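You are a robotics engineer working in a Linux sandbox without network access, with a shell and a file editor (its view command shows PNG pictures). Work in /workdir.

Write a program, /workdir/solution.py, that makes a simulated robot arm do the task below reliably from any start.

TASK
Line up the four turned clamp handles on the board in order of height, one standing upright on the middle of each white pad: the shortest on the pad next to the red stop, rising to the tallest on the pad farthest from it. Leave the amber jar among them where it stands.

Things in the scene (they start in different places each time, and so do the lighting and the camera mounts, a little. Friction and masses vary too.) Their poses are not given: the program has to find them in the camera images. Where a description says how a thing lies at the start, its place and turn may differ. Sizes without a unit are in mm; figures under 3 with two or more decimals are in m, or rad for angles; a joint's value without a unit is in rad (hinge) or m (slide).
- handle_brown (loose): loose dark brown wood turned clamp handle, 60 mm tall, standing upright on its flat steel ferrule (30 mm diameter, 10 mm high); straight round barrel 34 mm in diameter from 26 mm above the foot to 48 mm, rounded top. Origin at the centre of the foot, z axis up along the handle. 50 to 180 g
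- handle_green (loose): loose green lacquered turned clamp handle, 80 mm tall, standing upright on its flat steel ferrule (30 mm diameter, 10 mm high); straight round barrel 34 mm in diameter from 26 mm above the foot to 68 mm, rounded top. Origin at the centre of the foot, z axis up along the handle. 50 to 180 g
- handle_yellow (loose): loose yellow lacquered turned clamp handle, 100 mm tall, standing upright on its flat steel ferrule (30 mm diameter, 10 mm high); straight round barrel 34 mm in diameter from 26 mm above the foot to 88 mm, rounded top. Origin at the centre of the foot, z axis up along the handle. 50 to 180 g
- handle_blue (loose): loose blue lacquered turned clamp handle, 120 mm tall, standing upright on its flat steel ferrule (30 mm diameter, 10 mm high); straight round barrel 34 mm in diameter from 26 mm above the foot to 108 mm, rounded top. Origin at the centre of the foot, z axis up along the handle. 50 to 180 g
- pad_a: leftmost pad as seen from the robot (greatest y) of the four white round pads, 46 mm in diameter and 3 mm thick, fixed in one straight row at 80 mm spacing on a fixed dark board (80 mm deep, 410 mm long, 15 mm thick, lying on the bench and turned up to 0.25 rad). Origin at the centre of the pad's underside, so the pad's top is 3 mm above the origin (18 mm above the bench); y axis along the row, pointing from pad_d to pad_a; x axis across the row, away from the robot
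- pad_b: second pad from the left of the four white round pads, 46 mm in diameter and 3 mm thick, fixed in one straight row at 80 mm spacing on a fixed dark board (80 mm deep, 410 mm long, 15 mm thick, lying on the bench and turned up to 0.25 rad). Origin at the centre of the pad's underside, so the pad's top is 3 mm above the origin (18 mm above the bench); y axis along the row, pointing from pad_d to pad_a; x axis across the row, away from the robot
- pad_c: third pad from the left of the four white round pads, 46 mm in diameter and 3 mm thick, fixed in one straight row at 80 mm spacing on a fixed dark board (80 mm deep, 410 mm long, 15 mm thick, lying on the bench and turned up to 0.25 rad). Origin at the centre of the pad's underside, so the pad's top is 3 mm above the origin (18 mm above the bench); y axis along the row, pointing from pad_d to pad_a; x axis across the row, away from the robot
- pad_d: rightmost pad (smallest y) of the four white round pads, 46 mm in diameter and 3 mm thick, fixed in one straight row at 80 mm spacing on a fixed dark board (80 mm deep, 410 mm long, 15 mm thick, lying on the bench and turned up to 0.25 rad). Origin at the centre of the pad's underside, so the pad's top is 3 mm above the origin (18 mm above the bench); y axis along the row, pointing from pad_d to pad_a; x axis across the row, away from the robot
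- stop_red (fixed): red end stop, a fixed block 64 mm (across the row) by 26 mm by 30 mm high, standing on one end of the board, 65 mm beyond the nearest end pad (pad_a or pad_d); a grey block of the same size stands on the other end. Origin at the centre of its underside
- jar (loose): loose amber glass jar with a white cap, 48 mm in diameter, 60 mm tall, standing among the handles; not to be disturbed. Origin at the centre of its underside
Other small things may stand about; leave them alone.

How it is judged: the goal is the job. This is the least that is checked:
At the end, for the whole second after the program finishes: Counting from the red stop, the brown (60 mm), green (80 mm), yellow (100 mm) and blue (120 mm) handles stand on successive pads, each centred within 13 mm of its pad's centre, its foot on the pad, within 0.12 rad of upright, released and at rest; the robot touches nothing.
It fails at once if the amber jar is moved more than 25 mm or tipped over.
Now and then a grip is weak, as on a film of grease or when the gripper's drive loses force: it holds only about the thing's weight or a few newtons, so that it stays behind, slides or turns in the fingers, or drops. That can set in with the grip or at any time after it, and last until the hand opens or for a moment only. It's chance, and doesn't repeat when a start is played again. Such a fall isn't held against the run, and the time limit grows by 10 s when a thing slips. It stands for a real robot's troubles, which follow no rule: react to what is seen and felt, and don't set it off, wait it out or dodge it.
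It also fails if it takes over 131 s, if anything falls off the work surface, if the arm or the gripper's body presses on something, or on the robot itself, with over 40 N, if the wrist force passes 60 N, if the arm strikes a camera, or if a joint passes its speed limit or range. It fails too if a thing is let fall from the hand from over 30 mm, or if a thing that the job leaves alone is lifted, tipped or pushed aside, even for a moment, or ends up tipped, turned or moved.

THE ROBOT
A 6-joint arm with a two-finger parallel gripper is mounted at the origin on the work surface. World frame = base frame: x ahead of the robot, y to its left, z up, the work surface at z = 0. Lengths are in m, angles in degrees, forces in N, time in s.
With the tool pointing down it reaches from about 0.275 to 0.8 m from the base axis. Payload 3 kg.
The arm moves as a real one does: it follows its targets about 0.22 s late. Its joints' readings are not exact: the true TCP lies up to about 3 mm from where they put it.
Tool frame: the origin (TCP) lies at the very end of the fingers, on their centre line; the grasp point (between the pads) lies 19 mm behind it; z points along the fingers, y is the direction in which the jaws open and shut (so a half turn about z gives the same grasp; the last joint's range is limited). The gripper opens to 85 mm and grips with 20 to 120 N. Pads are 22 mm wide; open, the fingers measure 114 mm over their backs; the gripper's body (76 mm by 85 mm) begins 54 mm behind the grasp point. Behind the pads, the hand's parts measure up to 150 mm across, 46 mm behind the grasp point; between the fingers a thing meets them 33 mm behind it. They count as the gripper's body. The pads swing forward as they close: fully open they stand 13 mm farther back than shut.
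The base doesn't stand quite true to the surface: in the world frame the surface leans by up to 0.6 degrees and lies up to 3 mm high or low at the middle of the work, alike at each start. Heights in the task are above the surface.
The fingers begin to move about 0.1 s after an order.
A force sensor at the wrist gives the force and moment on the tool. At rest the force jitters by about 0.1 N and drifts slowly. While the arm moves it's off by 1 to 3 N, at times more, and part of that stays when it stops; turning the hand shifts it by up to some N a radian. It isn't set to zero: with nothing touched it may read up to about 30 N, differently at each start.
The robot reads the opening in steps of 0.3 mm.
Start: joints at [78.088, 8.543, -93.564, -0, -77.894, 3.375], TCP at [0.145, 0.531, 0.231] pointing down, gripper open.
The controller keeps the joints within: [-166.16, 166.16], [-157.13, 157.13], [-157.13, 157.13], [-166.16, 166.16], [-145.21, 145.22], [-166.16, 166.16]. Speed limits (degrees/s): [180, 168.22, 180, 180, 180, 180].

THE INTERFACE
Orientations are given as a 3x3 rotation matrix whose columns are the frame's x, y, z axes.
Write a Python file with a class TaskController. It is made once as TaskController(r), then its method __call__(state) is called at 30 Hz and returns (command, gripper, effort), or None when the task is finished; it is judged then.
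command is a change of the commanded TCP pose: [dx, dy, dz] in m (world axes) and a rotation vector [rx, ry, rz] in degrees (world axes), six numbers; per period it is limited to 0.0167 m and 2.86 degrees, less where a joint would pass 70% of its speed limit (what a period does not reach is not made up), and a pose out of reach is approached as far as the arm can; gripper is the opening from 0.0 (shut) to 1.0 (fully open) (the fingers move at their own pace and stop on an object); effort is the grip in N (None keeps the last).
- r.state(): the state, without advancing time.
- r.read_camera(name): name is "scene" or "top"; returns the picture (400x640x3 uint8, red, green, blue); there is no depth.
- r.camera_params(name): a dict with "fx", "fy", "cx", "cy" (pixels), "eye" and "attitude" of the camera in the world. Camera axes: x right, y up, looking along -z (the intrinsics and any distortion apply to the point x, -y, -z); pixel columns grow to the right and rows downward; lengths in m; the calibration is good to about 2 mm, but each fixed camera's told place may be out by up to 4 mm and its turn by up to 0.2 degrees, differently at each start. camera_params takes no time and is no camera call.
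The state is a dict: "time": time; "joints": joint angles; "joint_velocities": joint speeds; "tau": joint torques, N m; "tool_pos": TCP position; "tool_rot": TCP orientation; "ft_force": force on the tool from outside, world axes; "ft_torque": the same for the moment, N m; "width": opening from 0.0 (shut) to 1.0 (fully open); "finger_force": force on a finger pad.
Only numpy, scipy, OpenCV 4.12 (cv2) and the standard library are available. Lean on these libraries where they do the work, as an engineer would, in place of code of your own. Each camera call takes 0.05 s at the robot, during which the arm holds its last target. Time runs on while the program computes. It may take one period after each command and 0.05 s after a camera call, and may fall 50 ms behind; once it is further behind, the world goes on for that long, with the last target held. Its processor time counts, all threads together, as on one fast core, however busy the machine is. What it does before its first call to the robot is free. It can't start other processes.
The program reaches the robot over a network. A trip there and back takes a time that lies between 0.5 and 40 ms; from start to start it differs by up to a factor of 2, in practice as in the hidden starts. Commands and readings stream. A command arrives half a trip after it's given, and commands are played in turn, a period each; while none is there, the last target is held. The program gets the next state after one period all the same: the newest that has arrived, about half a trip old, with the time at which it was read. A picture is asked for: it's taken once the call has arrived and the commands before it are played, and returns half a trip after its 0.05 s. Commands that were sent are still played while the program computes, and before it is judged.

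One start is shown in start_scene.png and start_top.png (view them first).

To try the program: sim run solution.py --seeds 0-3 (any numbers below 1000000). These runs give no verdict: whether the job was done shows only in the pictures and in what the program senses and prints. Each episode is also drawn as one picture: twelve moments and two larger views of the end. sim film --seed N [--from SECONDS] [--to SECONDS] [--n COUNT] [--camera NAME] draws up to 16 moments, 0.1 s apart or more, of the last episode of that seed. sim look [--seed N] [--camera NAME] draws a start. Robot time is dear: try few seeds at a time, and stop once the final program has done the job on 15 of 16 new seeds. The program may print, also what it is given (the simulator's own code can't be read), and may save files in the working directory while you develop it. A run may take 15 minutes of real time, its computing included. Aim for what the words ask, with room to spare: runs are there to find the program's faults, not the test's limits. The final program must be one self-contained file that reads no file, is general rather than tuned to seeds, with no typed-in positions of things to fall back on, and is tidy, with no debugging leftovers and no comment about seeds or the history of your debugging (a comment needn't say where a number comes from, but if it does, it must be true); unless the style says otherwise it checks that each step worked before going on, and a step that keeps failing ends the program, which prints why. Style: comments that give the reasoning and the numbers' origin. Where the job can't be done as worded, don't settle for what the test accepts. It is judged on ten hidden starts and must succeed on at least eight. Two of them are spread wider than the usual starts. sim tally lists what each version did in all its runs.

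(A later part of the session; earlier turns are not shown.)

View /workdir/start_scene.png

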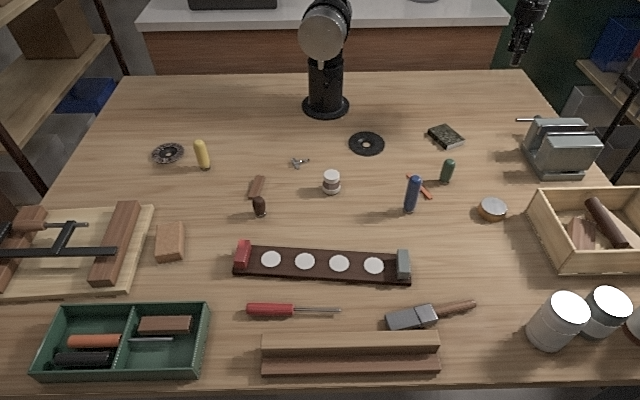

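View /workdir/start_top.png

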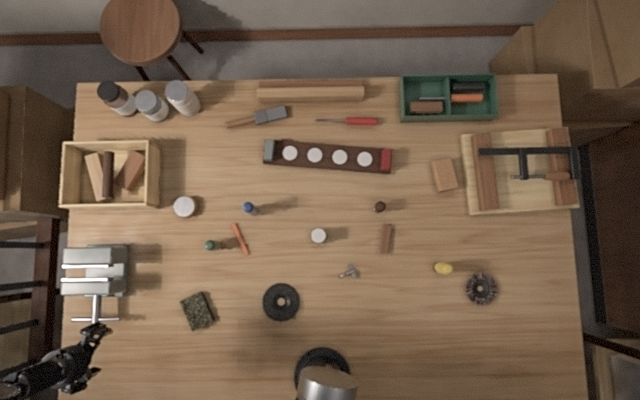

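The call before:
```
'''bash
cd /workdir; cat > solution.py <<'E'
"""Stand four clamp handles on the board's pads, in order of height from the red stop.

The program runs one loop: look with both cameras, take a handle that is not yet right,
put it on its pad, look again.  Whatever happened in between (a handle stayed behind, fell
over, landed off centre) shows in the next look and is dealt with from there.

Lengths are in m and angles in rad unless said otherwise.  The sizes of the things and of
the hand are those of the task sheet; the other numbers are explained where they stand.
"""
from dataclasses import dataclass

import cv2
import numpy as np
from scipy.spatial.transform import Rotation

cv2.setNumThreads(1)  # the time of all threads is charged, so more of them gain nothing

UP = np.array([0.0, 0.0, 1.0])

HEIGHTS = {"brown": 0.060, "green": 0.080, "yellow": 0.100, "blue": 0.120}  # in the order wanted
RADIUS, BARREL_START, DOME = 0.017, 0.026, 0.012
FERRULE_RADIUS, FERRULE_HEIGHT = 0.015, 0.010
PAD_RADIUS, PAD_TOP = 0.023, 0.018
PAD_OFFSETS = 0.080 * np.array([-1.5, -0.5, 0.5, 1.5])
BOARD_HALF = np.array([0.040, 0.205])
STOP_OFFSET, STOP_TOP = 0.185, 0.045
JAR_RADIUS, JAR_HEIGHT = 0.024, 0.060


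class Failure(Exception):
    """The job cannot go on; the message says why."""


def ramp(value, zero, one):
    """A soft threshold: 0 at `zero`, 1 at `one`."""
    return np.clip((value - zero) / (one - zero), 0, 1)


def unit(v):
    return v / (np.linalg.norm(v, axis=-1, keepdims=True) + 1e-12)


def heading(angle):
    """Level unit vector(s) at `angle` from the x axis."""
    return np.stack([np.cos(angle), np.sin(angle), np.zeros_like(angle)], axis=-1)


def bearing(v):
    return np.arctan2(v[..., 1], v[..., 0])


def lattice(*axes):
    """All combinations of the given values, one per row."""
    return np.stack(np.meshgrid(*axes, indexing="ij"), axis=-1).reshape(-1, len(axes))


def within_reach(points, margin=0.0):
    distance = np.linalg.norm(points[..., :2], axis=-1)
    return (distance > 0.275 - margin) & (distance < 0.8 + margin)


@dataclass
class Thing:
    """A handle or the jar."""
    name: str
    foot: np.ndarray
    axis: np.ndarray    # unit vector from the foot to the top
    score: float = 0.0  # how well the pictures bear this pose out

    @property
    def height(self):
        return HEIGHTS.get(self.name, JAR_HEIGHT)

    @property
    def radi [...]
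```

```text
[(('none', 'free'), 2), (('none', 'near'), 5), (('none', 'onboard'), 3), (('pad', 'free'), 45), (('pad', 'near'), 4), (('pad', 'onboard'), 27), (('relay', 'free'), 18), (('relay', 'near'), 16), (('relay', 'onboard'), 30)] 0.047445379359999984 0.21012202299999982
green [0.5  0.06 0.02] -77 gap -0
green [0.5  0.09 0.02] 131 gap 16
green [ 0.57 -0.16  0.02] -110 gap 30
green [ 0.43 -0.03  0.02] -10 gap 2
brown [0.51 0.05 0.02] 155 gap 19
brown [0.52 0.04 0.02] 76 gap 3
brown [ 0.59 -0.12  0.04] 5 gap 17
brown [ 0.57 -0.2   0.04] 165 gap 30
green [ 0.62 -0.1   0.04] 154 gap 6
yellow [0.55 0.07 0.02] 82 gap 16
r4
   1 yellow [ 0.4   -0.382  0.   ] up 0.48 [(0.16, 'ly', 40), (0.13, 'ly', 35), (0.1, 'ly', 46)] t0.48
   1 blue   [0.526 0.275 0.017] -98 0.60 [(0.55, 'flip', 0), (0.51, 'flip', 3), (0.34, 'ly', 15)] t0.53
   1 brown  [0.408 0.36  0.017] 122 0.42 [(0.29, 'up', 13), (0.25, 'flip', 18), (0.24, 'flip', 4)] t0.51
   13 blue   [-2.8  5. ] -98 0.56 [(0.36, 'flip', 3), (0.32, 'flip', 21), (0.18, 'ly', 39)] t0.54
   15 blue   [-0.6  2.6] up 0.60 [(0.12, 'ly', 47), (0.12, 'ly', 43), (0.09, 'ly', 61)] t0.53
   18 brown  [-0.4 -6. ] up 0.47 [(0.31, 'ly', 18), (0.24, 'ly', 22), (0.24, 'ly', 13)] t0.52
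   19 yellow [-2.9  2.8] up 0.55 [(0.15, 'ly', 33), (0.14, 'ly', 48), (0.14, 'ly', 42)] t0.19
r61351
   1 yellow [ 0.439 -0.155  0.   ] up 0.55 [(0.23, 'ly', 44), (0.16, 'ly', 38), (0.12, 'ly', 41)] t0.19
   1 brown  [0.453 0.083 0.017] 100 0.59 [(0.32, 'flip', 17), (0.25, 'up', 16), (0.25, 'flip', 6)] t0.54
   4 brown  [ 1.1 -3.1] up 0.57 [(0.24, 'ly', 17), (0.22, 'ly', 19), (0.2, 'ly', 18)] t0.19
   5 blue   [-1.3 -0.6] up 0.64 [(0.34, 'up', 16), (0.16, 'ly', 49), (0.13, 'ly', 43)] t0.56
   6 yellow [1.3 1.3] up 0.65 [(0.13, 'ly', 36), (0.12, 'ly', 33), (0.1, 'ly', 49)] t0.18
   7 green  [-0.6  0.8] up 0.67 [(0.23, 'ly', 29), (0.19, 'ly', 26), (0.13, 'ly', 32)] t0.19
r41892
   1 yellow [ 0.519 -0.399  0.   ] up 0.50 [(0.19, 'ly', 45), (0.16, 'ly', 39), (0.1, 'ly', 45)] t0.18
   1 blue   [0.525 0.026 0.017] -100 0.67 [(0.36, 'flip', 1), (0.32, 'flip', 3), (0.23, 'up', 55)] t0.53
   1 brown  [0.346 0.399 0.017] 121 0.42 [(0.26, 'up', 13), (0.23, 'flip', 15), (0.22, 'flip', 11)] t0.54
   5 blue   [ 1.7 -0.9] up 0.60 [(0.09, 'ly', 61), (0.08, 'ly', 59), (0.08, 'ly', 59)] t0.52
   7 brown  [ 2.4 -5.7] up 0.49 [(0.26, 'ly', 14), (0.25, 'ly', 19), (0.24, 'ly', 14)] t0.55
   8 yellow [-0.7 -0.9] up 0.59 [(0.16, 'ly', 33), (0.15, 'ly', 35), (0.14, 'ly', 40)] t0.18
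   9 green  [0.3 0.2] up 0.56 [(0.23, 'ly', 24), (0.19, 'ly', 24), (0.13, 'ly', 32)] t0.18
r44904
   1 yellow [0.419 0.217 0.017] 155 0.29 [(0.2, 'ly', 7), (0.18, 'flip', 17), (0.12, 'up', 42)] t0.54
   7 yellow [ 1.4 -3.1] up 0.58 [(0.14, 'ly', 35), (0.12, 'ly', 33), (0.11, 'ly', 42)] t0.19
   8 blue   [-0.6  1. ] up 0.58 [(0.11, 'ly', 47), (0.07, 'ly', 43), (0.06, 'ly', 61)] t0.56
   9 green  [-0.8  0.2] up 0.51 [(0.19, 'ly', 27), (0.19, 'ly', 26), (0.12, 'ly', 33)] t0.19
   10 brown  [-2.6 -1.8] up 0.50 [(0.27, 'ly', 20), (0.24, 'ly', 18), (0.21, 'ly', 13)] t0.53
r69395
   1 blue   [ 3.  -1.2] up 0.56 [(0.15, 'ly', 48), (0.13, 'ly', 43), (0.1, 'ly', 56)] t0.55
   1 yellow [ 0.351 -0.267  0.   ] up 0.51 [(0.16, 'ly', 40), (0.15, 'ly', 44), (0.09, 'ly', 48)] t0.18
   2 yellow [2.5 0.1] up 0.51 [(0.12, 'ly', 38), (0.11, 'ly', 33), (0.1, 'ly', 41)] t0.18
   4 brown  [-2.4 -0. ] up 0.53 [(0.27, 'ly', 16), (0.25, 'ly', 17), (0.25, 'ly', 14)] t0.19
   5 blue   [ 2.  -0.5] up 0.52 [(0.15, 'ly', 47), (0.14, 'ly', 43), (0.09, 'ly', 657)] t0.53
   6 green  [-0.8 -0.2] up 0.54 [(0.23, 'ly', 28), (0.21, 'ly', 27), (0.15, 'ly', 29)] t0.19
r02067
   1 blue   [0.6 0.7] up 0.56 [(0.15, 'ly', 47), (0.14, 'ly', 43), (0.1, 'ly', 59)] t0.54
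   1 yellow [0.516 0.07  0.   ] up 0.51 [(0.18, 'ly', 42), (0.14, 'ly', 35), (0.1, 'ly', 46)] t0.18
   2 yellow [0.  0.5] up 0.53 [(0.14, 'ly', 36), (0.14, 'ly', 33), (0.12, 'ly', 41)] t0.19
   3 green  [-1.7 -1.2] up 0.56 [(0.24, 'ly', 27), (0.21, 'ly', 26), (0.16, 'ly', 23)] t0.19
   4 brown  [-1.6 -0.3] up 0.45 [(0.26, 'ly', 20), (0.24, 'ly', 13), (0.19, 'ly', 24)] t0.20
r43016
   1 blue   [1.7 1.7] up 0.62 [(0.17, 'ly', 58), (0.15, 'ly', 50), (0.09, 'ly', 59)] t0.58
   1 yellow [0.434 0.066 0.   ] up 0.55 [(0.19, 'ly', 43), (0.16, 'ly', 37), (0.08, 'ly', 45)] t0.19
   2 yellow [-4.1  0.2] up 0.57 [(0.15, 'ly', 33), (0.13, 'ly', 35), (0.11, 'ly', 46)] t0.18
   3 green  [-2.5 -0.4] up 0.60 [(0.23, 'ly', 28), (0.19, 'ly', 26), (0.12, 'ly', 29)] t0.18
   4 brown  [-2.3  2. ] up 0.58 [(0.26, 'ly', 16), (0.2, 'ly', 14), (0.19, 'ly', 20)] t0.53
```

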